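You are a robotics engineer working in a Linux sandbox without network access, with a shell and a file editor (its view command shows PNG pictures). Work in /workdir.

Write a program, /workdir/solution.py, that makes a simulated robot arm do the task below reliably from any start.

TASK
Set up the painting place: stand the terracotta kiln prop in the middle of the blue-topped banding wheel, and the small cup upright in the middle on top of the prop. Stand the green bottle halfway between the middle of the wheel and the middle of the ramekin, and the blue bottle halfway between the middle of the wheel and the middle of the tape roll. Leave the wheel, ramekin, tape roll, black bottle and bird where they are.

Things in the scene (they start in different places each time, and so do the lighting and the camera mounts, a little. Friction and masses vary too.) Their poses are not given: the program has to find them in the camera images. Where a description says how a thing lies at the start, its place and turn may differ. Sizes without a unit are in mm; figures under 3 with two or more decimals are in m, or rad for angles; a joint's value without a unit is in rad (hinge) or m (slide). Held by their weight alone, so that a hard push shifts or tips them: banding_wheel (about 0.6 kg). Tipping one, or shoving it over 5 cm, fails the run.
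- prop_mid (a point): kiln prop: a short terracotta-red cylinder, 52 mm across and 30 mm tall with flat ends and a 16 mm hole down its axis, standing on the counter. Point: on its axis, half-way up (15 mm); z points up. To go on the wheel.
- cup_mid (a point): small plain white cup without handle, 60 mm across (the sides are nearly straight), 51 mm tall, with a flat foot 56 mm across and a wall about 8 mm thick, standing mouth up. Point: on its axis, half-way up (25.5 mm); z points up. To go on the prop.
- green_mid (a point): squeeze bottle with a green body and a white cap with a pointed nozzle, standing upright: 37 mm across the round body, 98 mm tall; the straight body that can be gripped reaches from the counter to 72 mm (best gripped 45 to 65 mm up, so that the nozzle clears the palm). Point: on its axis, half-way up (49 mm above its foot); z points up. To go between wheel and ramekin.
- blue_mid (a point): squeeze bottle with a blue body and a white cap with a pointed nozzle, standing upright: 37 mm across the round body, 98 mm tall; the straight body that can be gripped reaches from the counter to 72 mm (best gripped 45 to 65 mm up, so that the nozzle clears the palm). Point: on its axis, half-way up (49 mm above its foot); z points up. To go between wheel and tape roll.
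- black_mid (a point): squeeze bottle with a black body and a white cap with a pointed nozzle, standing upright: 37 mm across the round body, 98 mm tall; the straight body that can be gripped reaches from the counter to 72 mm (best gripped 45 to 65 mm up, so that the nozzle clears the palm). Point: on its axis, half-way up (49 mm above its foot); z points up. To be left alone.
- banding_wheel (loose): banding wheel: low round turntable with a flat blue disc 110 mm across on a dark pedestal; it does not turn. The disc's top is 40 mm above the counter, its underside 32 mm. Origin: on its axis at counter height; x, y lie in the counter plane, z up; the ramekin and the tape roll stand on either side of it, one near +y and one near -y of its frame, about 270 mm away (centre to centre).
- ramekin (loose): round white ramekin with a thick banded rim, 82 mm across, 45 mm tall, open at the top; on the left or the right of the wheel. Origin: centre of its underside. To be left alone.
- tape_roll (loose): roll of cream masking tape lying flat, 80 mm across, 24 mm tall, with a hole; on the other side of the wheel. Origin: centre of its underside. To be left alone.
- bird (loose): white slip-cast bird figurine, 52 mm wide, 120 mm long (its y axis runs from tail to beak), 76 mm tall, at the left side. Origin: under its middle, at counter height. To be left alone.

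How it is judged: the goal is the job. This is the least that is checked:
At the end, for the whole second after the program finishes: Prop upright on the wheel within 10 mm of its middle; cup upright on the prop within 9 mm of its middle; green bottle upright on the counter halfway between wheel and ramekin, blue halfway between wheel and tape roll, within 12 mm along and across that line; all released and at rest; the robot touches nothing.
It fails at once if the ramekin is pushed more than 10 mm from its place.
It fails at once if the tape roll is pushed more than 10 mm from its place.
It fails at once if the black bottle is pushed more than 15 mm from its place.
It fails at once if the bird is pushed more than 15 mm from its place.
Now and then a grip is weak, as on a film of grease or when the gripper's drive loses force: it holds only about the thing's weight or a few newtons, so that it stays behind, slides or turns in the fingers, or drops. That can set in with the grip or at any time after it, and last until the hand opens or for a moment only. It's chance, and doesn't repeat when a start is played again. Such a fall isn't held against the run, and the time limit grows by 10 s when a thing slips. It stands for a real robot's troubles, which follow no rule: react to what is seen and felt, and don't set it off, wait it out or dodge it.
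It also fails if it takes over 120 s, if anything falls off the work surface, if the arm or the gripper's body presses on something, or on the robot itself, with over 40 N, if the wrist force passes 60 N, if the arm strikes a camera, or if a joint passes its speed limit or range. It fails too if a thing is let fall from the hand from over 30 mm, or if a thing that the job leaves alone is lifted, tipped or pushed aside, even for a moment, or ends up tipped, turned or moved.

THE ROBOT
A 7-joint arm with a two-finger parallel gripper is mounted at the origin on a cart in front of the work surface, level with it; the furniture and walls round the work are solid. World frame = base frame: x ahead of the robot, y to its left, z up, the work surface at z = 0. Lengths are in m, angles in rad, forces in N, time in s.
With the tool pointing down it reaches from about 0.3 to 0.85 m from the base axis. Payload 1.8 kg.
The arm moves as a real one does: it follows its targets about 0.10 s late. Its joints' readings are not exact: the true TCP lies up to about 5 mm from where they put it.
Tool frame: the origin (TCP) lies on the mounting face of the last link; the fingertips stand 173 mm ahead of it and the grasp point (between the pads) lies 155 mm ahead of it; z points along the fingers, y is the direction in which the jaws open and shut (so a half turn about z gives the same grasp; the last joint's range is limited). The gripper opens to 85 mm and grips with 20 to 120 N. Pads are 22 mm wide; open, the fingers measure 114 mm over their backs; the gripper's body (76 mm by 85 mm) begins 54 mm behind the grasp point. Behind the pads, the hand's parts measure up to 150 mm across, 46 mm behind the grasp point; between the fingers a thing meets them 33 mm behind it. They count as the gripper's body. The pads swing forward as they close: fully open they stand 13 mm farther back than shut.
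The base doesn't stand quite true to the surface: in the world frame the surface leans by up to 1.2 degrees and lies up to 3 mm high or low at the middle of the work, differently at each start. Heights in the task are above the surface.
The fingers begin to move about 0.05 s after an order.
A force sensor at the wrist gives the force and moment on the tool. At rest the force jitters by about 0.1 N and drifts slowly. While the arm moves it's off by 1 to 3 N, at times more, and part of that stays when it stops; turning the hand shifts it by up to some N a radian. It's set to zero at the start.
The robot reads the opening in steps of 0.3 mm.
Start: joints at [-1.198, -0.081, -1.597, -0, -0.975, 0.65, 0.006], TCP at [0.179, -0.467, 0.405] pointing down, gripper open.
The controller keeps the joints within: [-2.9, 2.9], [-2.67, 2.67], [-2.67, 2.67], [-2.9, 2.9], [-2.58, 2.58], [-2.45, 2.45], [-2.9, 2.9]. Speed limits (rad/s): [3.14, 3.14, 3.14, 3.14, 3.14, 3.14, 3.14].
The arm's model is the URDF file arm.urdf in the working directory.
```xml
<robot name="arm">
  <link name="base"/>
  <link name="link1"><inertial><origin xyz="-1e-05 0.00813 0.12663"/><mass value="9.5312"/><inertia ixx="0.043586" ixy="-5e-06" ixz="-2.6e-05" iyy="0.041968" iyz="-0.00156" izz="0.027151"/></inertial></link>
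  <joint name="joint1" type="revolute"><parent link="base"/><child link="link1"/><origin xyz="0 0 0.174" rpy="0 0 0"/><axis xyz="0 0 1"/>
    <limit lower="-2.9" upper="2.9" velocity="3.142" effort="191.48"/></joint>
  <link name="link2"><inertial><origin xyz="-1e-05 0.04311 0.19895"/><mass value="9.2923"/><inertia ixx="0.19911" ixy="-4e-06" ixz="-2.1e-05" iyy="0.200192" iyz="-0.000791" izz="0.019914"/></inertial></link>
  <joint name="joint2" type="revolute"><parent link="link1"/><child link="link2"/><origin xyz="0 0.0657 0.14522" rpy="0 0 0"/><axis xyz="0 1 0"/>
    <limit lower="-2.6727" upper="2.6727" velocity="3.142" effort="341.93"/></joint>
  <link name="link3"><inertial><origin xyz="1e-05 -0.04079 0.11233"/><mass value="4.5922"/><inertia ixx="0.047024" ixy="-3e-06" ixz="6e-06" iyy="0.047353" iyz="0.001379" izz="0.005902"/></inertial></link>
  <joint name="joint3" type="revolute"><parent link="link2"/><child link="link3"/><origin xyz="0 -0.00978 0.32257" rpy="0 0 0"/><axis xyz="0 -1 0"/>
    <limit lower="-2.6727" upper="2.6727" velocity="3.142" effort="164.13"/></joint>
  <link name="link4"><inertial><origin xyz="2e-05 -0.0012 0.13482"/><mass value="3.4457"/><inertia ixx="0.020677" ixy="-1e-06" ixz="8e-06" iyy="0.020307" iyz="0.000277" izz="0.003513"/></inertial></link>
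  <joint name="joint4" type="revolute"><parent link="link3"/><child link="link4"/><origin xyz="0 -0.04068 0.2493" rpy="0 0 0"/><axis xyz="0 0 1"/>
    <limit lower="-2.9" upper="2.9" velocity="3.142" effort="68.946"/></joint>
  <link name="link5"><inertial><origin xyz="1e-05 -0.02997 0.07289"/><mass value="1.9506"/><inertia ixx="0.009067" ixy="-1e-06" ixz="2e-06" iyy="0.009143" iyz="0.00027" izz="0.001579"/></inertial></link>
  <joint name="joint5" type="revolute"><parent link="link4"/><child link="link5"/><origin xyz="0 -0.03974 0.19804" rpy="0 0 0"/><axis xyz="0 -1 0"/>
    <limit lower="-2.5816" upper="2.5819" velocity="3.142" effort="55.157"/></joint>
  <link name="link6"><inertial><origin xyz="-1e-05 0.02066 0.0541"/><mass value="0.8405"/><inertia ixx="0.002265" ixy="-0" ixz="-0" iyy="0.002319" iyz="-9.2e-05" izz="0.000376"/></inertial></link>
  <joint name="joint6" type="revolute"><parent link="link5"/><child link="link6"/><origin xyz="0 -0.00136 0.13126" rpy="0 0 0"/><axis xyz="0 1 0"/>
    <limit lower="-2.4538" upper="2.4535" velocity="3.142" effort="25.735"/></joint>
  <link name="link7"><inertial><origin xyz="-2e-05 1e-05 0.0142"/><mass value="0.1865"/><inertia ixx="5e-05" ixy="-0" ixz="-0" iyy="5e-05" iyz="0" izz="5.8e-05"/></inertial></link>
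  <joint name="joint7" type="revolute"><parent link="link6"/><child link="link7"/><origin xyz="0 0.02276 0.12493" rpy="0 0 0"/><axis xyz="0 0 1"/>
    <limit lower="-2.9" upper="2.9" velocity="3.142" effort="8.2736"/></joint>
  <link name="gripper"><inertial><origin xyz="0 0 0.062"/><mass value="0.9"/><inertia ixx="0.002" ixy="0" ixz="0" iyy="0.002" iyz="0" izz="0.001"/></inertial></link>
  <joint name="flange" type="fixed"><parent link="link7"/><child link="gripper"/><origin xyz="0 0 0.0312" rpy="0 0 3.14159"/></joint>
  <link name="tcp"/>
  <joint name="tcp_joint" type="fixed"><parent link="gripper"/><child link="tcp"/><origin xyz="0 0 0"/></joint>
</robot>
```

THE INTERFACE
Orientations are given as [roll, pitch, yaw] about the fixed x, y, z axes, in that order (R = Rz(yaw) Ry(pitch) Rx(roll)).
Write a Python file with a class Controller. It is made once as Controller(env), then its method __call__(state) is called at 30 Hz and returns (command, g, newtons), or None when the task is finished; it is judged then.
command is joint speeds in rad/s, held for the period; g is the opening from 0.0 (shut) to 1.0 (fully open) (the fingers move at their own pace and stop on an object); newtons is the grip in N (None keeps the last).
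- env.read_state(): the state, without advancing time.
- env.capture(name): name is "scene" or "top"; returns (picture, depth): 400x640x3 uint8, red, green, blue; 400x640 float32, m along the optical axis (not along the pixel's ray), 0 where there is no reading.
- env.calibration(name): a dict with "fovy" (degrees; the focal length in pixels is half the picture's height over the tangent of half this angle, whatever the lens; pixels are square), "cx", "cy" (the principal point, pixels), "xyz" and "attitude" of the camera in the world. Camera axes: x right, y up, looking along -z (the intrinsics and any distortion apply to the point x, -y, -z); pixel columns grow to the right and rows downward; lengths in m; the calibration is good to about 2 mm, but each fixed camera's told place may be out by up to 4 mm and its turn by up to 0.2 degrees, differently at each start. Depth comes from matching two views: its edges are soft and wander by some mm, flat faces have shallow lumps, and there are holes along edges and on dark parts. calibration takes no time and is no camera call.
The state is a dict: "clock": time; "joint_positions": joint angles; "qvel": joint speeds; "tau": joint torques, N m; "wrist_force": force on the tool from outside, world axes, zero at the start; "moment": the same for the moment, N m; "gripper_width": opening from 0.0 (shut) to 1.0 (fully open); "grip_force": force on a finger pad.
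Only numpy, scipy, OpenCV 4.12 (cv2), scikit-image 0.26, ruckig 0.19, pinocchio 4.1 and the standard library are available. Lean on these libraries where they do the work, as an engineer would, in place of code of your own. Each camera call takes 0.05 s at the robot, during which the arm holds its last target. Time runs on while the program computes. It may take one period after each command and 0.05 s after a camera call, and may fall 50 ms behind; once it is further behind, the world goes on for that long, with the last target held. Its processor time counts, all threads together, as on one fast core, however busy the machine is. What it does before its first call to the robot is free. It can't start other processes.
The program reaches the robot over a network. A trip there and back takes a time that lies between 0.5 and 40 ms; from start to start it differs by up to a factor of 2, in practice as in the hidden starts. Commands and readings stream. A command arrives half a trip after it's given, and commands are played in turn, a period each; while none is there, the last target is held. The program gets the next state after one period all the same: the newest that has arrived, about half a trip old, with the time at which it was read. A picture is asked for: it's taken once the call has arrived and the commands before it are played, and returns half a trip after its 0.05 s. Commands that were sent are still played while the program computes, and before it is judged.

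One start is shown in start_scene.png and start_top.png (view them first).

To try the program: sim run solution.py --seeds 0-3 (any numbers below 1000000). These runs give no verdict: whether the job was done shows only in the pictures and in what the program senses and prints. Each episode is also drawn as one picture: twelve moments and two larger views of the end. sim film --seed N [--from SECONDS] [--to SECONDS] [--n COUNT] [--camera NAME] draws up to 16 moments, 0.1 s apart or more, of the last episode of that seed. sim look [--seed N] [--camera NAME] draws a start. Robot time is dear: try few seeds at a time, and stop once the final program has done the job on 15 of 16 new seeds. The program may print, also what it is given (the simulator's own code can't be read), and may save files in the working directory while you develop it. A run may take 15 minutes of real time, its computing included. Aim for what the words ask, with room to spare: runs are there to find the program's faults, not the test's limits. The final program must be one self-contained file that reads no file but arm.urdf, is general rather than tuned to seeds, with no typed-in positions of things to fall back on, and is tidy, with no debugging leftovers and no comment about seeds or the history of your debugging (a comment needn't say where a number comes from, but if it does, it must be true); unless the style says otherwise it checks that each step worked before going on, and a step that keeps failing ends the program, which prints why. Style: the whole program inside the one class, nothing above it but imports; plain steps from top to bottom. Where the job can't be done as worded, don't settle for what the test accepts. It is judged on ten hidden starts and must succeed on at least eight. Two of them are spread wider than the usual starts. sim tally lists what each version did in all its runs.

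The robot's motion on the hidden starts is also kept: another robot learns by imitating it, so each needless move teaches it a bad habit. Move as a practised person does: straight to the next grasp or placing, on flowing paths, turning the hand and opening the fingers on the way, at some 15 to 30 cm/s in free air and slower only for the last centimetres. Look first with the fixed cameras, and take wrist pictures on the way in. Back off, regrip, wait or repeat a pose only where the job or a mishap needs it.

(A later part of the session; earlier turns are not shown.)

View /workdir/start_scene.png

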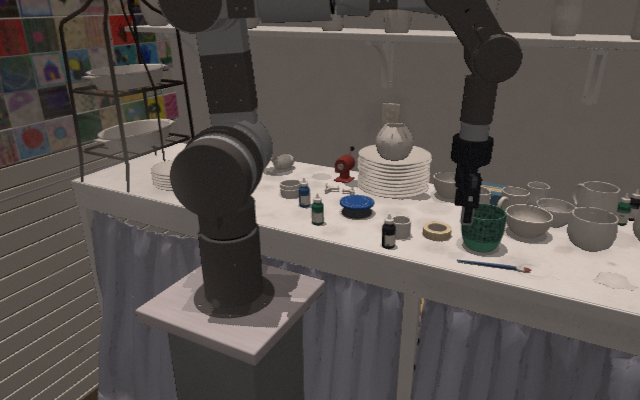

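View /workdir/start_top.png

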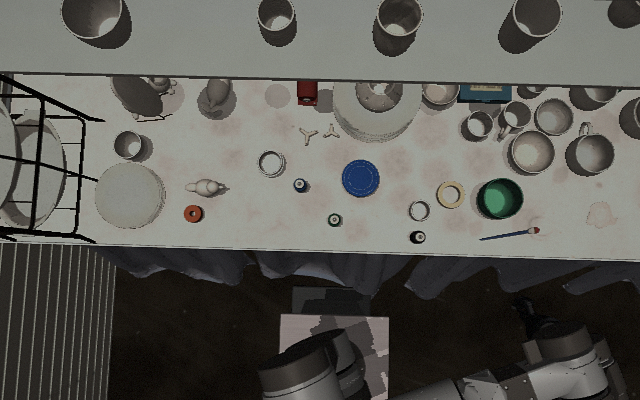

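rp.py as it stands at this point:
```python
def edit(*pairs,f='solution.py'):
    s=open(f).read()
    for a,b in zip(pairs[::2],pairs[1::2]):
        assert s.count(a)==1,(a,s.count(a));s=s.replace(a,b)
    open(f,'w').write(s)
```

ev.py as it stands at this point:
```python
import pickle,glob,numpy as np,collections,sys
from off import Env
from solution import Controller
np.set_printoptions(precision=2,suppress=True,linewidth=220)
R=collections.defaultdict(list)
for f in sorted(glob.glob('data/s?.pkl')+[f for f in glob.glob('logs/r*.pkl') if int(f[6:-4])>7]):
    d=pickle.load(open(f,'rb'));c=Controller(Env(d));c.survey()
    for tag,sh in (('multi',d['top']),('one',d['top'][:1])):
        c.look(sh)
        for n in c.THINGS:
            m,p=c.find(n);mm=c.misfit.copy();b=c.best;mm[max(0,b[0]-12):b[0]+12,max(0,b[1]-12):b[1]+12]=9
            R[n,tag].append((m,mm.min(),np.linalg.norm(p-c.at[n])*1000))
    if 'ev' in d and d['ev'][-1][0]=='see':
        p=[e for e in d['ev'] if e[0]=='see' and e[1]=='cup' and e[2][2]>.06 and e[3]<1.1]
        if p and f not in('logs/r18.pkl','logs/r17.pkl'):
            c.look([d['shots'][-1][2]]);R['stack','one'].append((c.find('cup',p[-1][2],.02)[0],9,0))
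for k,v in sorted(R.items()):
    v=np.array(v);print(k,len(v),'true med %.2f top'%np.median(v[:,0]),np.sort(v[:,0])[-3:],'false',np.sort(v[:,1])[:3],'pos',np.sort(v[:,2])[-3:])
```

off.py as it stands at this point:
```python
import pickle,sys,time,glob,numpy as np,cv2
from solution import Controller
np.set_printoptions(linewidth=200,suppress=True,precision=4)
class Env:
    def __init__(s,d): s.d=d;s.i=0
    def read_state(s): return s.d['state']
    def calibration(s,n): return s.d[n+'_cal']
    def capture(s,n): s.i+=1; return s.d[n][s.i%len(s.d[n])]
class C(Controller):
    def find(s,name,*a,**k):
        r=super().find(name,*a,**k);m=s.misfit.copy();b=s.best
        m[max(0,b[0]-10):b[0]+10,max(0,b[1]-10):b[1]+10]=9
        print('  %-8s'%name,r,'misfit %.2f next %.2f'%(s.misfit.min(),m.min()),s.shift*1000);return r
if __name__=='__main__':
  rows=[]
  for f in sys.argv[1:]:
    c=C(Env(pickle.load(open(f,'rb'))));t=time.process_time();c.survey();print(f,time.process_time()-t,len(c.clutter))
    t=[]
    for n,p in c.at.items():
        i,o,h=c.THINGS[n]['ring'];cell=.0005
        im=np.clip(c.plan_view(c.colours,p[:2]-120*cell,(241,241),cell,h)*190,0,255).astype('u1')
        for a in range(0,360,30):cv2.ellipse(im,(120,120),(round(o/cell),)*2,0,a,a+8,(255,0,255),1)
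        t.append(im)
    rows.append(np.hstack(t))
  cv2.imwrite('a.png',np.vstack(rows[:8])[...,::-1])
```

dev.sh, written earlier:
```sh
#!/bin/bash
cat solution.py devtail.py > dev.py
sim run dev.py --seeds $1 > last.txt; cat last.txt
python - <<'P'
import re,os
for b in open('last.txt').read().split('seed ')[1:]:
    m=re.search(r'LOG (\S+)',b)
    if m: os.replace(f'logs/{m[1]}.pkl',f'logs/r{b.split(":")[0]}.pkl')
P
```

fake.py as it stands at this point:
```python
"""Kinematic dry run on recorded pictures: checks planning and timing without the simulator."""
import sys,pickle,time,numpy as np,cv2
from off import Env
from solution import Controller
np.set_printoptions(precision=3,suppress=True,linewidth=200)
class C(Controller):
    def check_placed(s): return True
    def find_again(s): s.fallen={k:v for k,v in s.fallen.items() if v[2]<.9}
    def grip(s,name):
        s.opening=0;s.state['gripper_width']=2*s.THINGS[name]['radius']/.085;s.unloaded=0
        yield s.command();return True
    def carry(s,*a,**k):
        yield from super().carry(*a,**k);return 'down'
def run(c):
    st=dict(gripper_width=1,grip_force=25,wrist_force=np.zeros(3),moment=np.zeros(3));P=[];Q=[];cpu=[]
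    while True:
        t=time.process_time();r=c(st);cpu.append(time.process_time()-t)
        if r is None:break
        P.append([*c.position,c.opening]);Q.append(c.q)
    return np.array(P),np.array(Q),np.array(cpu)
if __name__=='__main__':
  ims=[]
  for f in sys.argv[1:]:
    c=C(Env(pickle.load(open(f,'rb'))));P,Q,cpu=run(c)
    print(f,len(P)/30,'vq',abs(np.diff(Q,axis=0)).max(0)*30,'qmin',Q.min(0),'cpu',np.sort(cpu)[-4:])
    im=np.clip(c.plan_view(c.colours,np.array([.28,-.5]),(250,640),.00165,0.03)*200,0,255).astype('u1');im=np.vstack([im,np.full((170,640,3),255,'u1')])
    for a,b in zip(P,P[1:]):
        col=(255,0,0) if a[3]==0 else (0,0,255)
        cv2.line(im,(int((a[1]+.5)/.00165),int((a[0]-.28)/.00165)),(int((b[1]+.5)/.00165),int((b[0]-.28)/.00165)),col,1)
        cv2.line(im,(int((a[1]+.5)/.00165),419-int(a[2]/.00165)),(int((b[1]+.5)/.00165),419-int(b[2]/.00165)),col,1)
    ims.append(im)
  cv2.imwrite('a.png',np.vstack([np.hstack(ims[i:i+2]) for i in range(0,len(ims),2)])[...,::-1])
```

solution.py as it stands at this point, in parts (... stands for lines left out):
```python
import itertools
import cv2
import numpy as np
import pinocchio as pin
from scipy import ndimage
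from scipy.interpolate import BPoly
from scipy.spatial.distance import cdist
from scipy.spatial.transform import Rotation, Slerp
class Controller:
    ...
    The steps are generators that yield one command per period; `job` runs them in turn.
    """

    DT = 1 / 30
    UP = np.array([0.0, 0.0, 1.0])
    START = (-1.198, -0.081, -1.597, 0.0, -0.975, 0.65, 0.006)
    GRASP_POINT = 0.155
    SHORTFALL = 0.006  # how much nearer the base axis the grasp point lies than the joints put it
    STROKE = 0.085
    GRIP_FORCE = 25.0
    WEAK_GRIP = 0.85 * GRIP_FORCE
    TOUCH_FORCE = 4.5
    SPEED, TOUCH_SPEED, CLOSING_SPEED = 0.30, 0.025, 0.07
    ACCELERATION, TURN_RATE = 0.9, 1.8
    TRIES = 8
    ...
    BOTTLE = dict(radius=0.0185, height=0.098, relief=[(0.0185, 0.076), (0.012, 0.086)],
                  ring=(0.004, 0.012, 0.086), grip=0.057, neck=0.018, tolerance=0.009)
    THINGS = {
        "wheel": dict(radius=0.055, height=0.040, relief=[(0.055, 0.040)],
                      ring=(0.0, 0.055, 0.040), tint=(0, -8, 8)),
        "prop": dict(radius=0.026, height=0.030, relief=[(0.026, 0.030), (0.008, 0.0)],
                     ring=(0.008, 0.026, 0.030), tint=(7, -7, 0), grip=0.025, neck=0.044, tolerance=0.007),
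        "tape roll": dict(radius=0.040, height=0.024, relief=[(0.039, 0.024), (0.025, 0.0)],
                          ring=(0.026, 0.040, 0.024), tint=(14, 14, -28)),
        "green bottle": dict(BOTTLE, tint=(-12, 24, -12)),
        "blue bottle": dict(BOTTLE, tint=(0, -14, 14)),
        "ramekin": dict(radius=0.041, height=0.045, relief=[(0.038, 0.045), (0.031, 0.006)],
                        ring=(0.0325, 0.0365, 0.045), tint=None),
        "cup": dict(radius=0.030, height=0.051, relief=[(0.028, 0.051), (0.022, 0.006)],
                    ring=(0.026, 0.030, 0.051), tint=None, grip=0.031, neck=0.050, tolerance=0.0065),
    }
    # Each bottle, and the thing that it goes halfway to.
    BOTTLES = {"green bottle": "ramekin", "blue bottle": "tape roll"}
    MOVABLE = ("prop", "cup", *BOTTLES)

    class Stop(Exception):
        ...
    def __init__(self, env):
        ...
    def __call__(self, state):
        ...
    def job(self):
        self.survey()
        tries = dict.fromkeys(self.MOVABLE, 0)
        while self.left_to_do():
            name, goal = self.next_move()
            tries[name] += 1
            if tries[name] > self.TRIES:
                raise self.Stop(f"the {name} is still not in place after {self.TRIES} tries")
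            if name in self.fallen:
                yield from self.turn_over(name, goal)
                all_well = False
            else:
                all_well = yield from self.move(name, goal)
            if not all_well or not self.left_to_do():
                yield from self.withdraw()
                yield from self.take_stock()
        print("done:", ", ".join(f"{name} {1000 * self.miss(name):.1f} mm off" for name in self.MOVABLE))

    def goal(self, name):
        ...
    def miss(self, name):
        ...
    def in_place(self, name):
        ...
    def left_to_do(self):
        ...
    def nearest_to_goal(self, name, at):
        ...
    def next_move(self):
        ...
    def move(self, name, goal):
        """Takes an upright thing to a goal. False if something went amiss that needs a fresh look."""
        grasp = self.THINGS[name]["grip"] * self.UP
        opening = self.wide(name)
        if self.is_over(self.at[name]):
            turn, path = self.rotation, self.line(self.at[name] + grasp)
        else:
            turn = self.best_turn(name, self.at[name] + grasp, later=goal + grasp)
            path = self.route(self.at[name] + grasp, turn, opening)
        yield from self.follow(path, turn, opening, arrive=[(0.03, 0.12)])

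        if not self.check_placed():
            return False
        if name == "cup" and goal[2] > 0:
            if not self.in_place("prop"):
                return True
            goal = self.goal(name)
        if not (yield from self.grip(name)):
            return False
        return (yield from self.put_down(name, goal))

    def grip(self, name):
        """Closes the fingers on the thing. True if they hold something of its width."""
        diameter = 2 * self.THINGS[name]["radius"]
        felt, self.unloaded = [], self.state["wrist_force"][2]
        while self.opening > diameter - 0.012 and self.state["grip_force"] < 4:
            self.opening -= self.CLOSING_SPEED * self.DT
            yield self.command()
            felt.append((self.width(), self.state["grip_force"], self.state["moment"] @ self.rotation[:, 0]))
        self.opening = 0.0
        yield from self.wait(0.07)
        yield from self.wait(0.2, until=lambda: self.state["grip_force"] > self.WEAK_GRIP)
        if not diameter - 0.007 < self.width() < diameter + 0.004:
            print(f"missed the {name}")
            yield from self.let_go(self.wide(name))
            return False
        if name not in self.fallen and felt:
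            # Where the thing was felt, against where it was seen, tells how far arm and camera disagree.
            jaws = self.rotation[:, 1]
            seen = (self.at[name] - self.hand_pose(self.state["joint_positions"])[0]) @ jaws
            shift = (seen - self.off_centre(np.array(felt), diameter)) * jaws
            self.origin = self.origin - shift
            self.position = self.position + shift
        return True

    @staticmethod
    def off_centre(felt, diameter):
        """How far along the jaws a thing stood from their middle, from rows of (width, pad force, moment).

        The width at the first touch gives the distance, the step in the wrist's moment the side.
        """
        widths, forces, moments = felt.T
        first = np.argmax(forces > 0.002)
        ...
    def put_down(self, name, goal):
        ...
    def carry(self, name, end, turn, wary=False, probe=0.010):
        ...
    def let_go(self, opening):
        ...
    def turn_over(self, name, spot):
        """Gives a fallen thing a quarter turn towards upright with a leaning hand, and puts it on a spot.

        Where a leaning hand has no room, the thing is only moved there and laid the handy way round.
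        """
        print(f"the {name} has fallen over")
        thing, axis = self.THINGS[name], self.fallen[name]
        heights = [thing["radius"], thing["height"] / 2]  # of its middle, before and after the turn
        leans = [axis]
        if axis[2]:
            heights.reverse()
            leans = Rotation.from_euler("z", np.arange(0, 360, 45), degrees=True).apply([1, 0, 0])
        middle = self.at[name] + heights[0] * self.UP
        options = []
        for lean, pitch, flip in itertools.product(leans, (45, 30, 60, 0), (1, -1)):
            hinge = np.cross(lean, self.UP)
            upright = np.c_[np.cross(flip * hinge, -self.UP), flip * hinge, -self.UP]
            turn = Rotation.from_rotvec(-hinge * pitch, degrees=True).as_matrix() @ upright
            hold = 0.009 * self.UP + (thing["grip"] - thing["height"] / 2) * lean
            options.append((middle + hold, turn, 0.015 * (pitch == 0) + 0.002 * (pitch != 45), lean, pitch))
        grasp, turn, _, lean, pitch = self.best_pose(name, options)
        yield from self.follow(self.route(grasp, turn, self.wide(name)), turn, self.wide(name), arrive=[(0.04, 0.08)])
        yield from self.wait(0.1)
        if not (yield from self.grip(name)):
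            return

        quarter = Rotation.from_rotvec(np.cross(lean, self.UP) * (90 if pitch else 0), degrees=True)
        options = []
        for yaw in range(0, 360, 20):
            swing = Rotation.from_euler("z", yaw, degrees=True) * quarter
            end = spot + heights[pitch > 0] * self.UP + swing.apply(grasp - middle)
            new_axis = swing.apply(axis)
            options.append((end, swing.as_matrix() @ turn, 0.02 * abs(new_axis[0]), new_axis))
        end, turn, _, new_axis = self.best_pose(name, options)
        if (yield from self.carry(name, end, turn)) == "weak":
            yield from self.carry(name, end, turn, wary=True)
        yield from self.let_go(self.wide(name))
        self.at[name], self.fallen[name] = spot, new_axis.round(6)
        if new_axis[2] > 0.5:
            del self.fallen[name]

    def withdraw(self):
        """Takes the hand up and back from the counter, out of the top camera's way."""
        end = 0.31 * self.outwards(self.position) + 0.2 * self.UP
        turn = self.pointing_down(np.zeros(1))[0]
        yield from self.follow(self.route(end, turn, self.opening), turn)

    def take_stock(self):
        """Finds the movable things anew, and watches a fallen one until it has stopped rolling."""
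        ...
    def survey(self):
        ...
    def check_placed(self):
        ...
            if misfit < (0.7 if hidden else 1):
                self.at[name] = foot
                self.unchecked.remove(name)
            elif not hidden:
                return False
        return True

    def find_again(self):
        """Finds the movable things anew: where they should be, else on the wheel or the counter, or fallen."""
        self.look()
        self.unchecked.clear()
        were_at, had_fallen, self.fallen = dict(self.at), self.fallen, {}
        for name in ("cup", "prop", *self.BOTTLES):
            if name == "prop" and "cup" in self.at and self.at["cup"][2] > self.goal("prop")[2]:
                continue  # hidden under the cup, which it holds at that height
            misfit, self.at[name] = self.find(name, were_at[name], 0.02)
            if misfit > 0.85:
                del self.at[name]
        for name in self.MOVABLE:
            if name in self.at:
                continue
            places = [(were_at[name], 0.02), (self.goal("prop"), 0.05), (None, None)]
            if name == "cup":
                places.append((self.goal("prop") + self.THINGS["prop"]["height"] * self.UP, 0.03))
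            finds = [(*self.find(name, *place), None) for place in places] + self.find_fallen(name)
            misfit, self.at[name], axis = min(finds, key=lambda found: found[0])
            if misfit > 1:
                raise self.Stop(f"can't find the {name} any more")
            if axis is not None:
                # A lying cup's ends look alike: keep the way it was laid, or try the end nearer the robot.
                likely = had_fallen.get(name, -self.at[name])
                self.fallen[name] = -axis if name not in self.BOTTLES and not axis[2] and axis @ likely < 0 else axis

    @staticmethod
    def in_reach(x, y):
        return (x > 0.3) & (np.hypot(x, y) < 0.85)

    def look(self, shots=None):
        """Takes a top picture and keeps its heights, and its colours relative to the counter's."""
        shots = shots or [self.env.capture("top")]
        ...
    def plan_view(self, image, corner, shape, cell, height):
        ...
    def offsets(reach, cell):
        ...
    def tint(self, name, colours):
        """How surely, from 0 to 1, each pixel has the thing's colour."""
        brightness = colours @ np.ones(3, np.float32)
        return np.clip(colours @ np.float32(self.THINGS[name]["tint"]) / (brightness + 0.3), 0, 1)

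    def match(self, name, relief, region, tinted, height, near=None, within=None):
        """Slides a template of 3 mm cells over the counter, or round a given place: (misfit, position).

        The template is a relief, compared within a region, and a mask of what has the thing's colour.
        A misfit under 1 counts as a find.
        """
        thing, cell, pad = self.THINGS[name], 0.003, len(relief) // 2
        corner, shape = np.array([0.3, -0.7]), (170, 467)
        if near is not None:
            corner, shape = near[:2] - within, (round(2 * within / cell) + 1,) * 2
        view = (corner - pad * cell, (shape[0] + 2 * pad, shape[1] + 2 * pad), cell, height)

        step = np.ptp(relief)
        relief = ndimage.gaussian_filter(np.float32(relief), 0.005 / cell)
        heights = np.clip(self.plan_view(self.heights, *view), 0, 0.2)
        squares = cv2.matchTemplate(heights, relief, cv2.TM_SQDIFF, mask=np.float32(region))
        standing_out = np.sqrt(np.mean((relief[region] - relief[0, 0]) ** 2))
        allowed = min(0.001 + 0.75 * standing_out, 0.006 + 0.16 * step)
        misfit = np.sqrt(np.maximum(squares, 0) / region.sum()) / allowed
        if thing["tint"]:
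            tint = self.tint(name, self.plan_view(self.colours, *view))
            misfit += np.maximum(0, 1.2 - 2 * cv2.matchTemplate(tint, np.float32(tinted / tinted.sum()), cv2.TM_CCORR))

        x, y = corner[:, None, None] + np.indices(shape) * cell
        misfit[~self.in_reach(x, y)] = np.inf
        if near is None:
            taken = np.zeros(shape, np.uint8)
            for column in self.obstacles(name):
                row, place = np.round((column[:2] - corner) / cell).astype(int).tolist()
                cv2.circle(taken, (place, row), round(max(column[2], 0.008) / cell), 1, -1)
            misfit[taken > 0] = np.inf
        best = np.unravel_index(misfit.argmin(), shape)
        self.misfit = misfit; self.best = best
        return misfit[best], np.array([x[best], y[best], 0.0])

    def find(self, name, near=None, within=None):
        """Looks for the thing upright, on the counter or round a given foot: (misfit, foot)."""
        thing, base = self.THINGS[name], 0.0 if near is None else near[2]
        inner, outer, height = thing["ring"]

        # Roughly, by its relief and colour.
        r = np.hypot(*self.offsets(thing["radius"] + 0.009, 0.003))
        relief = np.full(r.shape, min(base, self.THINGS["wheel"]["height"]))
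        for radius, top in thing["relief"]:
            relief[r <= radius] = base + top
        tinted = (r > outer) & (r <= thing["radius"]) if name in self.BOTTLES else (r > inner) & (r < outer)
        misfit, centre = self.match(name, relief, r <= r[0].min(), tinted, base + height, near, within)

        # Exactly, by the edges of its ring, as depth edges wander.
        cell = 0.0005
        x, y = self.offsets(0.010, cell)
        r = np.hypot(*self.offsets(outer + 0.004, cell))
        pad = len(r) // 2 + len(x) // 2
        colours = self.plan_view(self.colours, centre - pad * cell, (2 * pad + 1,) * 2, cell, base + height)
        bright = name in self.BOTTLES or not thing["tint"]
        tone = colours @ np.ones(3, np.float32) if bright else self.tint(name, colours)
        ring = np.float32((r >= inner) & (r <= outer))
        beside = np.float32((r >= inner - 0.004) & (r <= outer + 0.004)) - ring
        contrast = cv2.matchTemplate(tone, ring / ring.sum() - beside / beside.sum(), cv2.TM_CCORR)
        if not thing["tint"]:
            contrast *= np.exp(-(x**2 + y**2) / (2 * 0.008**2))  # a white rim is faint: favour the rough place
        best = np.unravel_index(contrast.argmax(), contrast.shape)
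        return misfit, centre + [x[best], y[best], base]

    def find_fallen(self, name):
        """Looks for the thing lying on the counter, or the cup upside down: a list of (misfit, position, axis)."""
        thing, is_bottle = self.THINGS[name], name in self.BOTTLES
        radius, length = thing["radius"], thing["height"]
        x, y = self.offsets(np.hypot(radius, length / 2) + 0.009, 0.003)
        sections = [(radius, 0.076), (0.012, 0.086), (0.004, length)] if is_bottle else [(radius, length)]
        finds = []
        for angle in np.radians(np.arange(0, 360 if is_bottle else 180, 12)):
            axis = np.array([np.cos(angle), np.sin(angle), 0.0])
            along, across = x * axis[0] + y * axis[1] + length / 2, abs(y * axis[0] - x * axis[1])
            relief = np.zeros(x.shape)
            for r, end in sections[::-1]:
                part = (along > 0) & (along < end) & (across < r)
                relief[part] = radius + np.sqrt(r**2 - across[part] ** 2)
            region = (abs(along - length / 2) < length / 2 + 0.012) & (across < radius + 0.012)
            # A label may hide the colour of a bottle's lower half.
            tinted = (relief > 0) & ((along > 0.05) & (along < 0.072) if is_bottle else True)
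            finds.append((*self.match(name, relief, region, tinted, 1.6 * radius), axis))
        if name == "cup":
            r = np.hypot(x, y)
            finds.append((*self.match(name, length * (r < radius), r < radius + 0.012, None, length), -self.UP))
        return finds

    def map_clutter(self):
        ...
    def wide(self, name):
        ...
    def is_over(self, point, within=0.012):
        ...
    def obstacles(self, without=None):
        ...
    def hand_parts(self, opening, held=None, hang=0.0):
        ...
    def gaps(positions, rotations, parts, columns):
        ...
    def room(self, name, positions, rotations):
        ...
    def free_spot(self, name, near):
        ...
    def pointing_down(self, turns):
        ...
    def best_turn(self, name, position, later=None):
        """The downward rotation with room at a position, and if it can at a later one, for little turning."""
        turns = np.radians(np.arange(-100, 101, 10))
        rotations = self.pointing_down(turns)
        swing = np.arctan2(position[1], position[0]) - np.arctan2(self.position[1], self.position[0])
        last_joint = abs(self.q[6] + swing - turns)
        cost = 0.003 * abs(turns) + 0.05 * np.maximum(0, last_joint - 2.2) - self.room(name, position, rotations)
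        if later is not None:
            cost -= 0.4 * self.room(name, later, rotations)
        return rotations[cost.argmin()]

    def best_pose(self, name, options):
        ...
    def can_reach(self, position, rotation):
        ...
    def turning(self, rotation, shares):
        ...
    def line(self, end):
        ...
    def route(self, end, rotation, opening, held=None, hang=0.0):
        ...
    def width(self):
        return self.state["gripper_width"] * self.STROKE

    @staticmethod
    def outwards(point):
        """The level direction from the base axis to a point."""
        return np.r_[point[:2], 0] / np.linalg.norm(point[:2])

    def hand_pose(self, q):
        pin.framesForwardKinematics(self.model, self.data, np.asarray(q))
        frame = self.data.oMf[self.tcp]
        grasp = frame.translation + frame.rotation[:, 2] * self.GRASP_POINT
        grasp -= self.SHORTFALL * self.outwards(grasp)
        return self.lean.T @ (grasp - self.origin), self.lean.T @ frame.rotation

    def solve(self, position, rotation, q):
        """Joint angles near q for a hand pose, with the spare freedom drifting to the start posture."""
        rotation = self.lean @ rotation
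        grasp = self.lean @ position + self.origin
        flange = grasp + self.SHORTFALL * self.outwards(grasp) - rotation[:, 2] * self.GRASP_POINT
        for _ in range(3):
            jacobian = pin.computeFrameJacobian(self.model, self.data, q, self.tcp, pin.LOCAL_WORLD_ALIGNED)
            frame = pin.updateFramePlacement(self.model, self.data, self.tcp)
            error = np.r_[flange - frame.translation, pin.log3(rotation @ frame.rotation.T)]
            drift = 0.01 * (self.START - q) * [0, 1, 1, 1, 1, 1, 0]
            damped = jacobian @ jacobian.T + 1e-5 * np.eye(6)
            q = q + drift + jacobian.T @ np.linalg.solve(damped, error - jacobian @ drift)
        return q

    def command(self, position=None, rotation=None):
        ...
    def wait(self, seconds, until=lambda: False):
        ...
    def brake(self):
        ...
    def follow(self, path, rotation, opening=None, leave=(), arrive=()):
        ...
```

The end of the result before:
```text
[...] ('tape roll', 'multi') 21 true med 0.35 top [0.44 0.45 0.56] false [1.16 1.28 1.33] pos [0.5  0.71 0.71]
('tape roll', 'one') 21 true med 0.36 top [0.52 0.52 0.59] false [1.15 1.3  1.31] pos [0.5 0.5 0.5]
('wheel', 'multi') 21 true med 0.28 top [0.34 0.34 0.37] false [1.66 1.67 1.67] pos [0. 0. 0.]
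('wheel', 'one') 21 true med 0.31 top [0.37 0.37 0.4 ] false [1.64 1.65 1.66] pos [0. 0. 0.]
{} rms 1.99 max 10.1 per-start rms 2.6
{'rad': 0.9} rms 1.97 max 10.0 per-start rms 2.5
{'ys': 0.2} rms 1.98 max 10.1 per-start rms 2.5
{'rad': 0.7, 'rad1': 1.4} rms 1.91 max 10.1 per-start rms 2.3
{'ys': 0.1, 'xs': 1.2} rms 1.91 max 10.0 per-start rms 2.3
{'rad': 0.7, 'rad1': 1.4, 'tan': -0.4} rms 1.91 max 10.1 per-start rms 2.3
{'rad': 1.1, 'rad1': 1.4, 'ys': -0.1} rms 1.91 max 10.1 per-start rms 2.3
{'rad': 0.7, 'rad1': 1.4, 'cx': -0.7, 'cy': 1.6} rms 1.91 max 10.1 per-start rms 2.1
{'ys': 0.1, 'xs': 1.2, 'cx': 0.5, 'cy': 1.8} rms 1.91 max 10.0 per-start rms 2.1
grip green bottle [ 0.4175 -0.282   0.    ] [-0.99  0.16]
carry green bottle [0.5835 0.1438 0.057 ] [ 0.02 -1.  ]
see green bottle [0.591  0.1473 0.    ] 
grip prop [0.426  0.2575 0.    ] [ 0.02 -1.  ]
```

```bash
cd /workdir; cp solution.py keep.py; for b in 1.0 1.7; do python - <<E
from rp import edit
edit('''        heights = np.clip(self.plan_view(self.heights, *view), 0, 0.2)
''','''        heights = ndimage.gaussian_filter(np.clip(self.plan_view(self.heights, *view), -0.005, 0.2), $b)
        relief = ndimage.gaussian_filter(relief, $b)
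''')
E
echo $b; python ev.py | grep -E "cup|ramek|stack|tape|green"; cp keep.py solution.py; done
```

```text
1.0
('cup', 'multi') 21 true med 0.37 top [0.57 0.63 0.64] false [0.8  0.81 0.82] pos [0.   0.5  0.71]
('cup', 'one') 21 true med 0.42 top [0.54 0.55 0.68] false [0.75 0.8  0.8 ] pos [0.  0.5 0.5]
('green bottle', 'multi') 21 true med 0.36 top [0.46 0.48 0.54] false [1.3  1.38 1.43] pos [0.  0.  0.5]
('green bottle', 'one') 21 true med 0.39 top [0.48 0.49 0.57] false [1.32 1.39 1.41] pos [0.5  0.5  0.71]
('ramekin', 'multi') 21 true med 0.37 top [0.43 0.46 0.57] false [0.89 0.89 0.92] pos [0. 0. 0.]
('ramekin', 'one') 21 true med 0.39 top [0.49 0.52 0.6 ] false [0.89 0.89 0.9 ] pos [0.  0.5 0.5]
('stack', 'one') 11 true med 0.46 top [0.52 0.53 0.55] false [9. 9. 9.] pos [0. 0. 0.]
('tape roll', 'multi') 21 true med 0.32 top [0.41 0.42 0.52] false [1.23 1.3  1.33] pos [0.5  0.71 0.71]
('tape roll', 'one') 21 true med 0.35 top [0.48 0.48 0.55] false [1.25 1.29 1.37] pos [0.5 0.5 0.5]
1.7
('cup', 'multi') 21 true med 0.34 top [0.52 0.56 0.58] false [0.72 0.73 0.74] pos [0.  0.  0.5]
('cup', 'one') 21 true med 0.38 top [0.48 0.49 0.6 ] false [0.69 0.72 0.72] pos [0.  0.5 0.5]
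('green bottle', 'multi') 21 true med 0.30 top [0.39 0.4  0.5 ] false [1.13 1.19 1.25] pos [0.  0.  0.5]
('green bottle', 'one') 21 true med 0.33 top [0.41 0.43 0.53] false [1.14 1.2  1.24] pos [0.5  0.5  0.71]
('ramekin', 'multi') 21 true med 0.33 top [0.41 0.44 0.55] false [0.82 0.82 0.87] pos [0. 0. 0.]
('ramekin', 'one') 21 true med 0.35 top [0.46 0.46 0.57] false [0.83 0.83 0.83] pos [0.  0.5 0.5]
('stack', 'one') 11 true med 0.37 top [0.42 0.43 0.43] false [9. 9. 9.] pos [0. 0. 0.]
('tape roll', 'multi') 21 true med 0.29 top [0.37 0.39 0.46] false [1.18 1.24 1.31] pos [0.5  0.71 0.71]
('tape roll', 'one') 21 true med 0.32 top [0.42 0.44 0.49] false [1.22 1.23 1.33] pos [0.5 0.5 0.5]
```

```bash
cd /workdir; cat > ev2.py <<'E'
import pickle,glob,numpy as np,cv2
from off import Env
from solution import Controller
np.set_printoptions(precision=2,suppress=True,linewidth=220)
cs=[]
for f in sorted(glob.glob('data/s?.pkl')+[f for f in glob.glob('logs/r*.pkl') if int(f[6:-4])>7]):
    c=Controller(Env(pickle.load(open(f,'rb'))));c.survey();cs.append(c)
def sc(c,n):
    m,p=c.find(n);mm=c.misfit.copy();b=c.best;mm[max(0,b[0]-12):b[0]+12,max(0,b[1]-12):b[1]+12]=9;return m,mm.min()
v=np.array([sc(c,'cup') for c in cs]);t=[]
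for i in np.argsort(-v[:,0])[:8]:
    c=cs[i];print(c.at['cup'],v[i]);t.append(cv2.applyColorMap(np.clip(c.plan_view(c.heights,c.at['cup']-.06,(120,120),.001,.051)/.06*255,0,255).astype('u1'),cv2.COLORMAP_TURBO))
cv2.imwrite('a.png',cv2.resize(np.hstack(t),None,fx=1.5,fy=1.5))
for rel in [(28,22,6),(29,22,6),(29,21,6),(28,21,6),(28,20,6),(30,22,6),(28,21,3)]:
    Controller.THINGS['cup']['relief']=[(rel[0]/1000,.051),(rel[1]/1000,rel[2]/1000)]
    v=np.array([sc(c,'cup') for c in cs]);print(rel,np.median(v[:,0]).round(2),np.sort(v[:,0])[-3:],np.sort(v[:,1])[:3])
E
python ev2.py
```

View /workdir/a.png

```text
[ 0.36 -0.33  0.  ] [0.69 0.93]
[ 0.38 -0.32  0.  ] [0.67 0.84]
[ 0.4  -0.34  0.  ] [0.64 0.98]
[0.42 0.34 0.  ] [0.53 0.92]
[ 0.41 -0.29  0.  ] [0.53 0.87]
[ 0.42 -0.08  0.  ] [0.52 0.9 ]
[ 0.51 -0.03  0.  ] [0.51 0.96]
[0.42 0.36 0.  ] [0.49 0.88]
(28, 22, 6) 0.46 [0.64 0.67 0.69] [0.84 0.86 0.87]
(29, 22, 6) 0.4 [0.51 0.51 0.6 ] [0.84 0.86 0.87]
(29, 21, 6) 0.53 [0.62 0.64 0.66] [0.94 0.95 0.95]
(28, 21, 6) 0.5 [0.58 0.61 0.65] [0.87 0.89 0.9 ]
(28, 20, 6) 0.56 [0.66 0.69 0.7 ] [0.93 0.95 0.96]
(30, 22, 6) 0.4 [0.47 0.52 0.54] [0.82 0.86 0.87]
(28, 21, 3) 0.48 [0.57 0.57 0.64] [0.88 0.9  0.9 ]
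```

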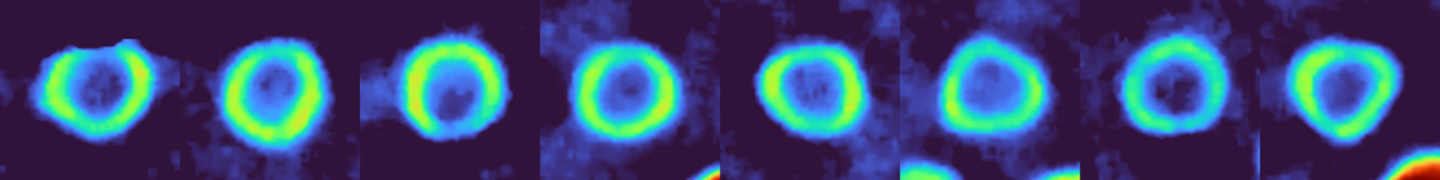

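```bash
cd /workdir; python - <<'E'
from rp import edit
s=open('solution.py').read()
i=s.index('    def find_again(self):');j=s.index('    @staticmethod\n    def in_reach')
s=s[:i]+'''    def find_again(self):
        """Finds the movable things anew: where they should be, else on the wheel or the counter, or fallen."""
        self.look([self.env.capture("top") for _ in range(3)])
        self.unchecked.clear()
        on_wheel = self.goal("prop")
        for name in ("cup", "prop", *self.BOTTLES):
            if name == "prop" and self.at["cup"][2] > on_wheel[2]:
                continue  # hidden under the cup, which it holds at that height
            finds = [(*self.find(name, self.at[name], 0.02), None)]
            if finds[0][0] > 0.8:
                places = [(None, None), (on_wheel, 0.05)] + [(self.goal("cup"), 0.03)] * (name == "cup")
                finds += [(*self.find(name, *place), None) for place in places] + self.find_fallen(name)
            misfit, self.at[name], axis = min(finds, key=lambda found: found[0])
            if misfit > 1:
                raise self.Stop(f"can't find the {name} any more")
            # The ends of a lying cup or prop look alike: keep the way it was laid, or take the top to face the robot.
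            likely = self.fallen.pop(name, -self.at[name])
            if axis is not None:
                self.fallen[name] = -axis if name not in self.BOTTLES and not axis[2] and axis @ likely < 0 else axis

'''+s[j:]
open('solution.py','w').write(s)
edit('relief=[(0.028, 0.051), (0.022, 0.006)]','relief=[(0.030, 0.051), (0.022, 0.006)]',
'min(0.001 + 0.75 * standing_out,','min(0.65 * standing_out,',
'''        """How surely, from 0 to 1, each pixel has the thing's colour."""
        brightness = colours @ np.ones(3, np.float32)
        return np.clip(colours @ np.float32(self.THINGS[name]["tint"]) / (brightness + 0.3), 0, 1)
''','''        """How surely, from 0 to 1, each pixel has the thing's colour, or for a white thing none."""
        weights, brightness = self.THINGS[name]["tint"], colours @ np.ones(3, np.float32) + 0.3
        if weights is None:
            return np.clip(2 - 12 * abs(colours[..., 0] - colours[..., 2]) / brightness, 0, 1)
        return np.clip(colours @ np.float32(weights) / brightness, 0, 1)
''',
'''        if thing["tint"]:
            tint = self.tint(name, self.plan_view(self.colours, *view))
            misfit += np.maximum(0, 1.2 - 2 * cv2.matchTemplate(tint, np.float32(tinted / tinted.sum()), cv2.TM_CCORR))
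''','''        tint = self.tint(name, self.plan_view(self.colours, *view))
        misfit += np.maximum(0, 1.2 - 2 * cv2.matchTemplate(tint, np.float32(tinted / tinted.sum()), cv2.TM_CCORR))
''',
"thing, cell, pad = self.THINGS[name], 0.003, len(relief) // 2","cell, pad = 0.003, len(relief) // 2",
"if name in self.BOTTLES else (r > inner) & (r < outer)","if name in self.BOTTLES else (r < outer) & (relief > base)",
"r < radius + 0.012, None, length)","r < radius + 0.012, r < radius, length)",
'''                yield from self.withdraw()
''','''                yield from self.withdraw(0.36 if all_well else 0.25)
''',
'''    def withdraw(self):
        """Takes the hand up and back from the counter, out of the top camera's way."""
        end = 0.31 *''','''    def withdraw(self, radius):
        """Takes the hand up and back to this far from the base axis, out of the top camera's way."""
        end = radius *''',
'''        if later is not None:
            cost -= 0.4 * self.room(name, later, rotations)
''','''        if later is not None:
            # Turning a held thing also turns any error in how it sits between the fingers.
            cost += 0.6 * (0.010 * abs(turns[:, None] - turns) - self.room(name, later, rotations)).min(1)
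''',
"cost = 0.003 * abs(turns) + 0.05","cost = (0.006 if later is None else 0.003) * abs(turns) + 0.05",
'''    SHORTFALL = 0.006  # how much nearer the base axis the grasp point lies than the joints put it
''','',
"grasp -= self.SHORTFALL * self.outwards(grasp)","grasp -= self.shortfall(grasp)",
"grasp + self.SHORTFALL * self.outwards(grasp)","grasp + self.shortfall(grasp)",
'''    def hand_pose(self, q):''','''    def shortfall(self, point):
        """How far short of where the joints put it the grasp point stays, as fitted to grips and placings."""
        return (0.011 - 0.011 * np.linalg.norm(point[:2])) * self.outwards(point)

    def hand_pose(self, q):''',
'''        opening = self.wide(name)
        if self.is_over''','''        if self.is_over''',
'''grasp, turn, opening)
        yield from self.follow(path, turn, opening, arrive=[(0.03, 0.12)])

        if not self.check_placed():
            return False
''','''grasp, turn, self.wide(name))
        if not (yield from self.reach(name, path, turn)) or not self.check_placed():
            return False
''',
'''    def grip(self, name):''','''    def reach(self, name, path, turn):
        """Brings the open fingers down round a thing. False if one of them lands on something."""
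        before = self.state
        for command in self.follow(path, turn, self.wide(name), arrive=[(0.035, 0.10)]):
            yield command
            if self.share < 1:
                before = self.state
            elif self.state["wrist_force"][2] > before["wrist_force"][2] + 2 * self.TOUCH_FORCE:
                print(f"bumped into something at the {name}")
                # The moment tells which finger landed; the thing stands further that way than thought.
                self.recalibrate(0.008 * np.sign((self.state["moment"] - before["moment"]) @ turn[:, 0]) * turn[:, 1])
                yield self.command(self.position + 0.01 * self.UP, self.rotation)
                return False
        return True

    def grip(self, name):''',
'''            shift = (seen - self.off_centre(np.array(felt), diameter)) * jaws
            self.origin = self.origin - shift
            self.position = self.position + shift
        return True
''','''            self.recalibrate((seen - self.off_centre(np.array(felt), diameter)) * jaws)
        return True

    def recalibrate(self, shift):
        """Takes note that the hand is this much further along, in the camera's frame, than was thought."""
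        self.origin = self.origin - shift
        self.position = self.position + shift
''',
'''        yield from self.follow(self.route(grasp, turn, self.wide(name)), turn, self.wide(name), arrive=[(0.04, 0.08)])
        yield from self.wait(0.1)
        if not (yield from self.grip(name)):
''','''        path = self.route(grasp, turn, self.wide(name))
        if not ((yield from self.reach(name, path, turn)) and (yield from self.grip(name))):
''',
"            if self.share < 1:\n","            if self.share < 0.999:\n",
)
E
python ev.py | grep -v "'one'\|wheel\|prop"; sed -i '/self.misfit = misfit; self.best/d' solution.py;  sed -i 's/    def find_again(s): /    def take_stock(s): return iter(())\n    def find_again(s): /' fake.py; python fake.py data/s?.pkl | grep -v done; ./dev.sh 21-28 | grep -v drawn
```

```text
('blue bottle', 'multi') 21 true med 0.46 top [0.57 0.57 0.63] false [1.55 1.57 1.6 ] pos [0. 0. 0.]
('cup', 'multi') 21 true med 0.50 top [0.58 0.64 0.65] false [1.03 1.07 1.08] pos [0.5 0.5 0.5]
('green bottle', 'multi') 21 true med 0.41 top [0.52 0.55 0.59] false [1.42 1.52 1.54] pos [0.  0.  0.5]
('ramekin', 'multi') 21 true med 0.50 top [0.6  0.62 0.74] false [1.19 1.19 1.21] pos [0. 0. 0.]
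('tape roll', 'multi') 21 true med 0.45 top [0.56 0.58 0.72] false [1.49 1.6  1.62] pos [0.5  0.71 0.71]
data/s0.pkl 20.533333333333335 vq [0.624 0.899 0.879 0.013 0.426 0.402 1.904] qmin [-1.198 -0.451 -1.986 -0.    -1.122  0.359 -0.133] cpu [0.015 0.015 0.016 0.33 ]
data/s1.pkl 20.833333333333332 vq [0.648 0.89  0.879 0.018 0.415 0.411 1.384] qmin [-1.198 -0.426 -1.989 -0.011 -1.118  0.344 -0.472] cpu [0.016 0.017 0.023 0.299]
data/s2.pkl 22.5 vq [0.588 0.901 0.683 0.025 0.422 0.363 1.392] qmin [-1.198 -0.47  -1.995 -0.    -1.127  0.373  0.006] cpu [0.016 0.019 0.023 0.307]
data/s3.pkl 22.9 vq [0.616 0.909 0.651 0.025 0.432 0.265 1.988] qmin [-1.198 -0.485 -2.013 -0.011 -1.127  0.378 -0.696] cpu [0.017 0.018 0.023 0.297]
data/s4.pkl 21.666666666666668 vq [0.65  0.894 0.768 0.011 0.431 0.37  1.199] qmin [-1.198 -0.433 -2.021 -0.012 -1.117  0.334  0.006] cpu [0.012 0.015 0.016 0.296]
data/s5.pkl 22.833333333333332 vq [0.751 0.881 0.442 0.015 0.467 0.324 1.357] qmin [-1.198 -0.444 -2.    -0.    -1.117  0.358  0.006] cpu [0.014 0.015 0.017 0.279]
data/s6.pkl 22.9 vq [0.57  0.893 0.658 0.011 0.417 0.341 0.981] qmin [-1.198 -0.432 -2.016 -0.007 -1.119  0.334  0.006] cpu [0.018 0.019 0.02  0.298]
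data/s7.pkl 21.8 vq [0.622 0.91  0.659 0.034 0.436 0.35  1.776] qmin [-1.198 -0.489 -2.011 -0.    -1.129  0.337  0.006] cpu [0.014 0.015 0.016 0.31 ]
seed 21: ran (22.36 s, 0.13 s of it while the program computed)
  peaks (forces smoothed over 0.04 s; joint_speed as a share of its limit): {'wrist_N': 18.75, 'joint_speed': 0.29}
  printed:
    2.8 blue bottle grip [ 0.372 -0.276  0.   ] shift [4.5 1.7] room 0.022
    4.9   carry down [ 0.557 -0.119  0.057] dz -4.3 room 0.022
          see blue bottle 0.70 [ 1.  -1.5]
    7.4 prop grip [ 0.436 -0.136  0.   ] shift [0.4 0.1] room 0.022
    9.5   carry down [0.578 0.014 0.065] dz -5.2 room 0.006
          see prop 0.31 [ 1.  -0.5]
    12.1 green bottle grip [0.426 0.163 0.   ] shift [-0.6 -0.2] room 0.022
    14.0   carry down [0.601 0.148 0.057] dz -4.3 room 0.022
          see green bottle 0.49 [ 1.  -2.5]
    16.8 cup grip [0.38 0.32 0.  ] shift [2.1 0.8] room 0.022
    19.3   carry down [0.579 0.013 0.101] dz -4.6 room 0.019
          see cup 0.44 [ 0.5 -1.5]
          see green bottle 0.59 [-0.5  1. ]
          see blue bottle 0.71 [0. 0.]
    done: prop 1.1 mm off, cup 1.6 mm off, green bottle 1.6 mm off, blue bottle 1.8 mm off
    LOG 0.3901_0.0578
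seed 22: ran (24.47 s, 0.14 s of it while the program computed)
  peaks (forces smoothed over 0.04 s; joint_speed as a share of its limit): {'wrist_N': 20.02, 'joint_speed': 0.49}
  printed:
          survey tape roll 0.73
          survey ramekin 0.68
    4.2 prop grip [0.372 0.252 0.   ] shift [0.6 0.2] room 0.022
    6.8   carry down [0.535 0.    0.065] dz -3.5 room 0.009
          see prop 0.41 [-0.5  0. ]
    9.2 cup grip [0.534 0.164 0.   ] shift [-0.7 -0. ] room 0.022
    11.1   carry down [0.535 0.    0.101] dz -3.9 room 0.020
          see cup 4.30 [ 15.5 -13.5]
    13.6 blue bottle grip [0.47 0.1  0.  ] shift [1. 0.] room 0.022
    15.9   carry down [ 0.542 -0.134  0.057] dz -4.3 room 0.022
          see blue bottle 0.35 [-1.   0.5]
          see cup 0.43 [2. 0.]
    18.6 green bottle grip [ 0.377 -0.207  0.   ] shift [-0.4 -0. ] room 0.022
    21.4   carry down [0.527 0.137 0.057] dz -5.9 room 0.022
          see cup 0.33 [-0.5  0. ]
          see green bottle 0.39 [ 1. -2.]
          see blue bottle 0.43 [0. 0.]
    done: prop 0.5 mm off, cup 1.5 mm off, green bottle 2.2 mm off, blue bottle 1.1 mm off
    LOG 0.3794_0.0566
seed 23: ran (23.53 s, 0.11 s of it while the program computed)
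  peaks (forces smoothed over 0.04 s; joint_speed as a share of its limit): {'wrist_N': 17.09, 'joint_speed': 0.37}
  printed:
    3.4 prop grip [ 0.447 -0.041  0.   ] shift [-0.5 -0.6] room 0.022
    5.0   carry down [ 0.557 -0.05   0.065] dz 0.1 room 0.016
          see prop 0.36 [-2.  1.]
    8.4 blue bottle grip [0.368 0.389 0.   ] shift [3.6 1.4] room 0.022
    11.2   carry down [0.579 0.083 0.057] dz -3.8 room 0.018
          see blue bottle 9.39 [-27.   19.5]
    13.6 green bottle grip [0.543 0.139 0.   ] shift [-1.7 -0.6] room 0.022
    16.1   carry down [ 0.537 -0.183  0.057] dz -3.4 room 0.022
          see blue bottle 0.41 [-3.5  0.5]
          see green bottle 0.32 [-2.   2.5]
    18.5 cup grip [ 0.426 -0.206  0.   ] shift [-0.7 -0.4] room 0.022
    20.6   carry down [ 0.555 -0.049  0.101] dz -4.3 room 0.019
          see cup 0.25 [0.5 0. ]
          see green bottle 0.31 [1.5 0. ]
          see blue bottle 0.53 [0.  0.5]
    done: prop 2.2 mm off, cup 0.5 mm off, green bottle 2.5 mm off, blue bottle 3.6 mm off
    LOG 0.3352_0.0729
seed 24: ran (21.45 s, 0.16 s of it while the program computed)
  peaks (forces smoothed over 0.04 s; joint_speed as a share of its limit): {'wrist_N': 21.08, 'joint_speed': 0.73}
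  printed:
    3.1 prop grip [ 0.459 -0.214  0.   ] shift [-1.9 -0.7] room 0.022
    4.9   carry down [ 0.496 -0.048  0.065] dz -2.9 room 0.010
          see prop 1.45 [ 3. -4.]
    7.4 blue bottle grip [0.53  0.091 0.   ] shift [-0.4 -0.1] room 0.022
    8.9   carry down [0.496 0.086 0.057] dz -4.3 room 0.018
          see blue bottle 6.04 [14.5 26.5]
          see prop 0.38 [ 3.  -0.5]
    11.3 green bottle grip [0.422 0.123 0.   ] shift [2.2 0.9] room 0.022
    13.7   carry down [ 0.498 -0.183  0.057] dz -3.5 room 0.022
          see blue bottle 0.28 [3.  0.5]
          see green bottle 0.60 [0.  0.5]
    16.3 cup grip [ 0.4   -0.341  0.   ] shift [1.3 3.6] room 0.022
    18.7   carry down [ 0.499 -0.049  0.101] dz -3.5 room 0.021
          see cup 0.38 [ 2. -1.]
          see green bottle 0.54 [0. 0.]
          see blue bottle 0.35 [0. 0.]
    done: prop 3.0 mm off, cup 2.2 mm off, green bottle 0.5 mm off, blue bottle 3.0 mm off
    LOG 0.3427_0.0274
seed 25: ran (23.57 s, 0.14 s of it while the program computed)
  peaks (forces smoothed over 0.04 s; joint_speed as a share of its limit): {'wrist_N': 18.09, 'joint_speed': 0.66}
  printed:
    3.2 prop grip [ 0.515 -0.21   0.   ] shift [-2.8 -1.1] room 0.022
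    5.1   carry down [ 0.58  -0.037  0.065] dz -2.6 room 0.011
          see prop 0.31 [1.  0.5]
    7.7 blue bottle grip [0.464 0.134 0.   ] shift [-0.3 -0.1] room 0.022
    9.4   carry down [0.585 0.097 0.057] dz -4.6 room 0.022
          see blue bottle 0.50 [1. 0.]
    12.2 green bottle grip [ 0.466 -0.069  0.   ] shift [-0.1 -0.3] room 0.022
    12.4   carry weak [ 0.572 -0.172  0.057] dz 6.0 room 0.022
    the grip on the green bottle is weak: setting it down
    12.8   carry down [ 0.466 -0.069  0.057] dz 0.0 room 0.022
    13.8 green bottle grip [ 0.466 -0.069  0.   ] shift [-0.1 -0.1] room 0.022
    15.6   carry down [ 0.572 -0.172  0.057] dz -3.0 room 0.022
          see green bottle 0.41 [-0.5  1. ]
    18.1 cup grip [ 0.466 -0.335  0.   ] shift [0.1 0.1] room 0.018
    20.5   carry down [ 0.581 -0.036  0.101] dz -4.0 room 0.020
          see cup 0.36 [ 1.5 -0.5]
          see green bottle 0.49 [ 0.5 -0.5]
          see blue bottle 0.27 [0. 0.]
    done: prop 1.1 mm off, cup 1.6 mm off, green bottle 0.5 mm off, blue bottle 1.0 mm off
    LOG 0.3693_0.0746
seed 26: ran (23.39 s, 0.13 s of it while the program computed)
  peaks (forces smoothed over 0.04 s; joint_speed as a share of its limit): {'wrist_N': 18.17, 'joint_speed': 0.59}
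  printed:
    4.3 prop grip [0.41  0.251 0.   ] shift [-0.9 -0.4] room 0.022
    6.8   carry down [ 0.586 -0.015  0.065] dz -3.8 room 0.008
          see prop 0.29 [-0.5 -1. ]
    9.3 green bottle grip [0.534 0.159 0.   ] shift [-1.7 -0.6] room 0.022
    11.0   carry down [0.576 0.119 0.057] dz -5.7 room 0.022
          see green bottle 0.41 [1.5 1. ]
    13.9 blue bottle grip [0.423 0.077 0.   ] shift [-0.   2.8] room 0.022
    16.2   carry down [ 0.597 -0.151  0.057] dz -4.6 room 0.022
          see blue bottle 0.63 [-3. -2.]
    18.5 cup grip [ 0.478 -0.131  0.   ] shift [-0.   0.2] room 0.022
    20.3   carry down [ 0.586 -0.016  0.101] dz -3.0 room 0.022
          see cup 0.34 [ 0.5 -1. ]
          see green bottle 0.38 [-1.  0.]
          see blue bottle 0.48 [0. 0.]
    done: prop 1.1 mm off, cup 1.1 mm off, green bottle 1.1 mm off, blue bottle 3.6 mm off
    LOG 0.3487_0.0426
seed 27: ran (23.68 s, 0.16 s of it while the program computed)
  peaks (forces smoothed over 0.04 s; joint_speed as a share of its limit): {'wrist_N': 18.31, 'joint_speed': 0.29}
  printed:
          survey cup 0.74
    3.5 prop grip [ 0.548 -0.13   0.   ] shift [0.2 0.1] room 0.022
    5.1   carry down [ 0.593 -0.02   0.065] dz -2.0 room 0.012
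          see prop 13.80 [ 27.  -19.5]
    7.4 blue bottle grip [0.529 0.063 0.   ] shift [1.3 0.5] room 0.022
    9.1   carry down [0.603 0.115 0.057] dz -4.8 room 0.022
          see blue bottle 0.57 [1. 1.]
          see prop 0.32 [2.5 1. ]
    12.1 green bottle grip [0.408 0.345 0.   ] shift [-1.3 -1.6] room 0.022
    15.4   carry down [ 0.583 -0.154  0.057] dz -6.3 room 0.022
          see green bottle 0.57 [-1.5  1.5]
    18.2 cup grip [ 0.364 -0.307  0.   ] shift [0. 0.] room 0.022
    20.6   carry down [ 0.596 -0.019  0.101] dz -1.7 room 0.022
          see cup 0.32 [0.  0.5]
          see green bottle 0.55 [0.5 0. ]
          see blue bottle 0.48 [0. 0.]
    done: prop 2.7 mm off, cup 0.5 mm off, green bottle 1.8 mm off, blue bottle 1.4 mm off
    LOG 0.3300_0.0305
seed 28: ran (22.5 s, 0.14 s of it while the program computed)
  peaks (forces smoothed over 0.04 s; joint_speed as a share of its limit): {'wrist_N': 18.57, 'joint_speed': 0.32}
  printed:
    2.9 green bottle grip [ 0.406 -0.311  0.   ] shift [1.5 0.6] room 0.022
    5.1   carry down [ 0.552 -0.132  0.057] dz -3.7 room 0.022
          see green bottle 0.37 [ 0. -1.]
    7.7 blue bottle grip [ 0.432 -0.236  0.   ] shift [1.2 0.7] room 0.022
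    10.3   carry down [0.6   0.132 0.057] dz -3.7 room 0.022
          see blue bottle 0.49 [ 0. -1.]
    12.8 prop grip [0.452 0.107 0.   ] shift [-0.7 -0.4] room 0.022
    14.7   carry down [0.576 0.    0.065] dz -4.4 room 0.007
          see prop 0.34 [1. 0.]
    17.3 cup grip [0.486 0.22  0.   ] shift [1.2 0.7] room 0.022
    19.5   carry down [0.577 0.    0.101] dz -3.0 room 0.022
          see cup 0.49 [ 1. -1.]
          see green bottle 0.34 [0.5 1. ]
          see blue bottle 0.38 [0. 0.]
    done: prop 1.0 mm off, cup 1.4 mm off, green bottle 0.5 mm off, blue bottle 1.0 mm off
    LOG 0.3181_0.0471
8 run
```

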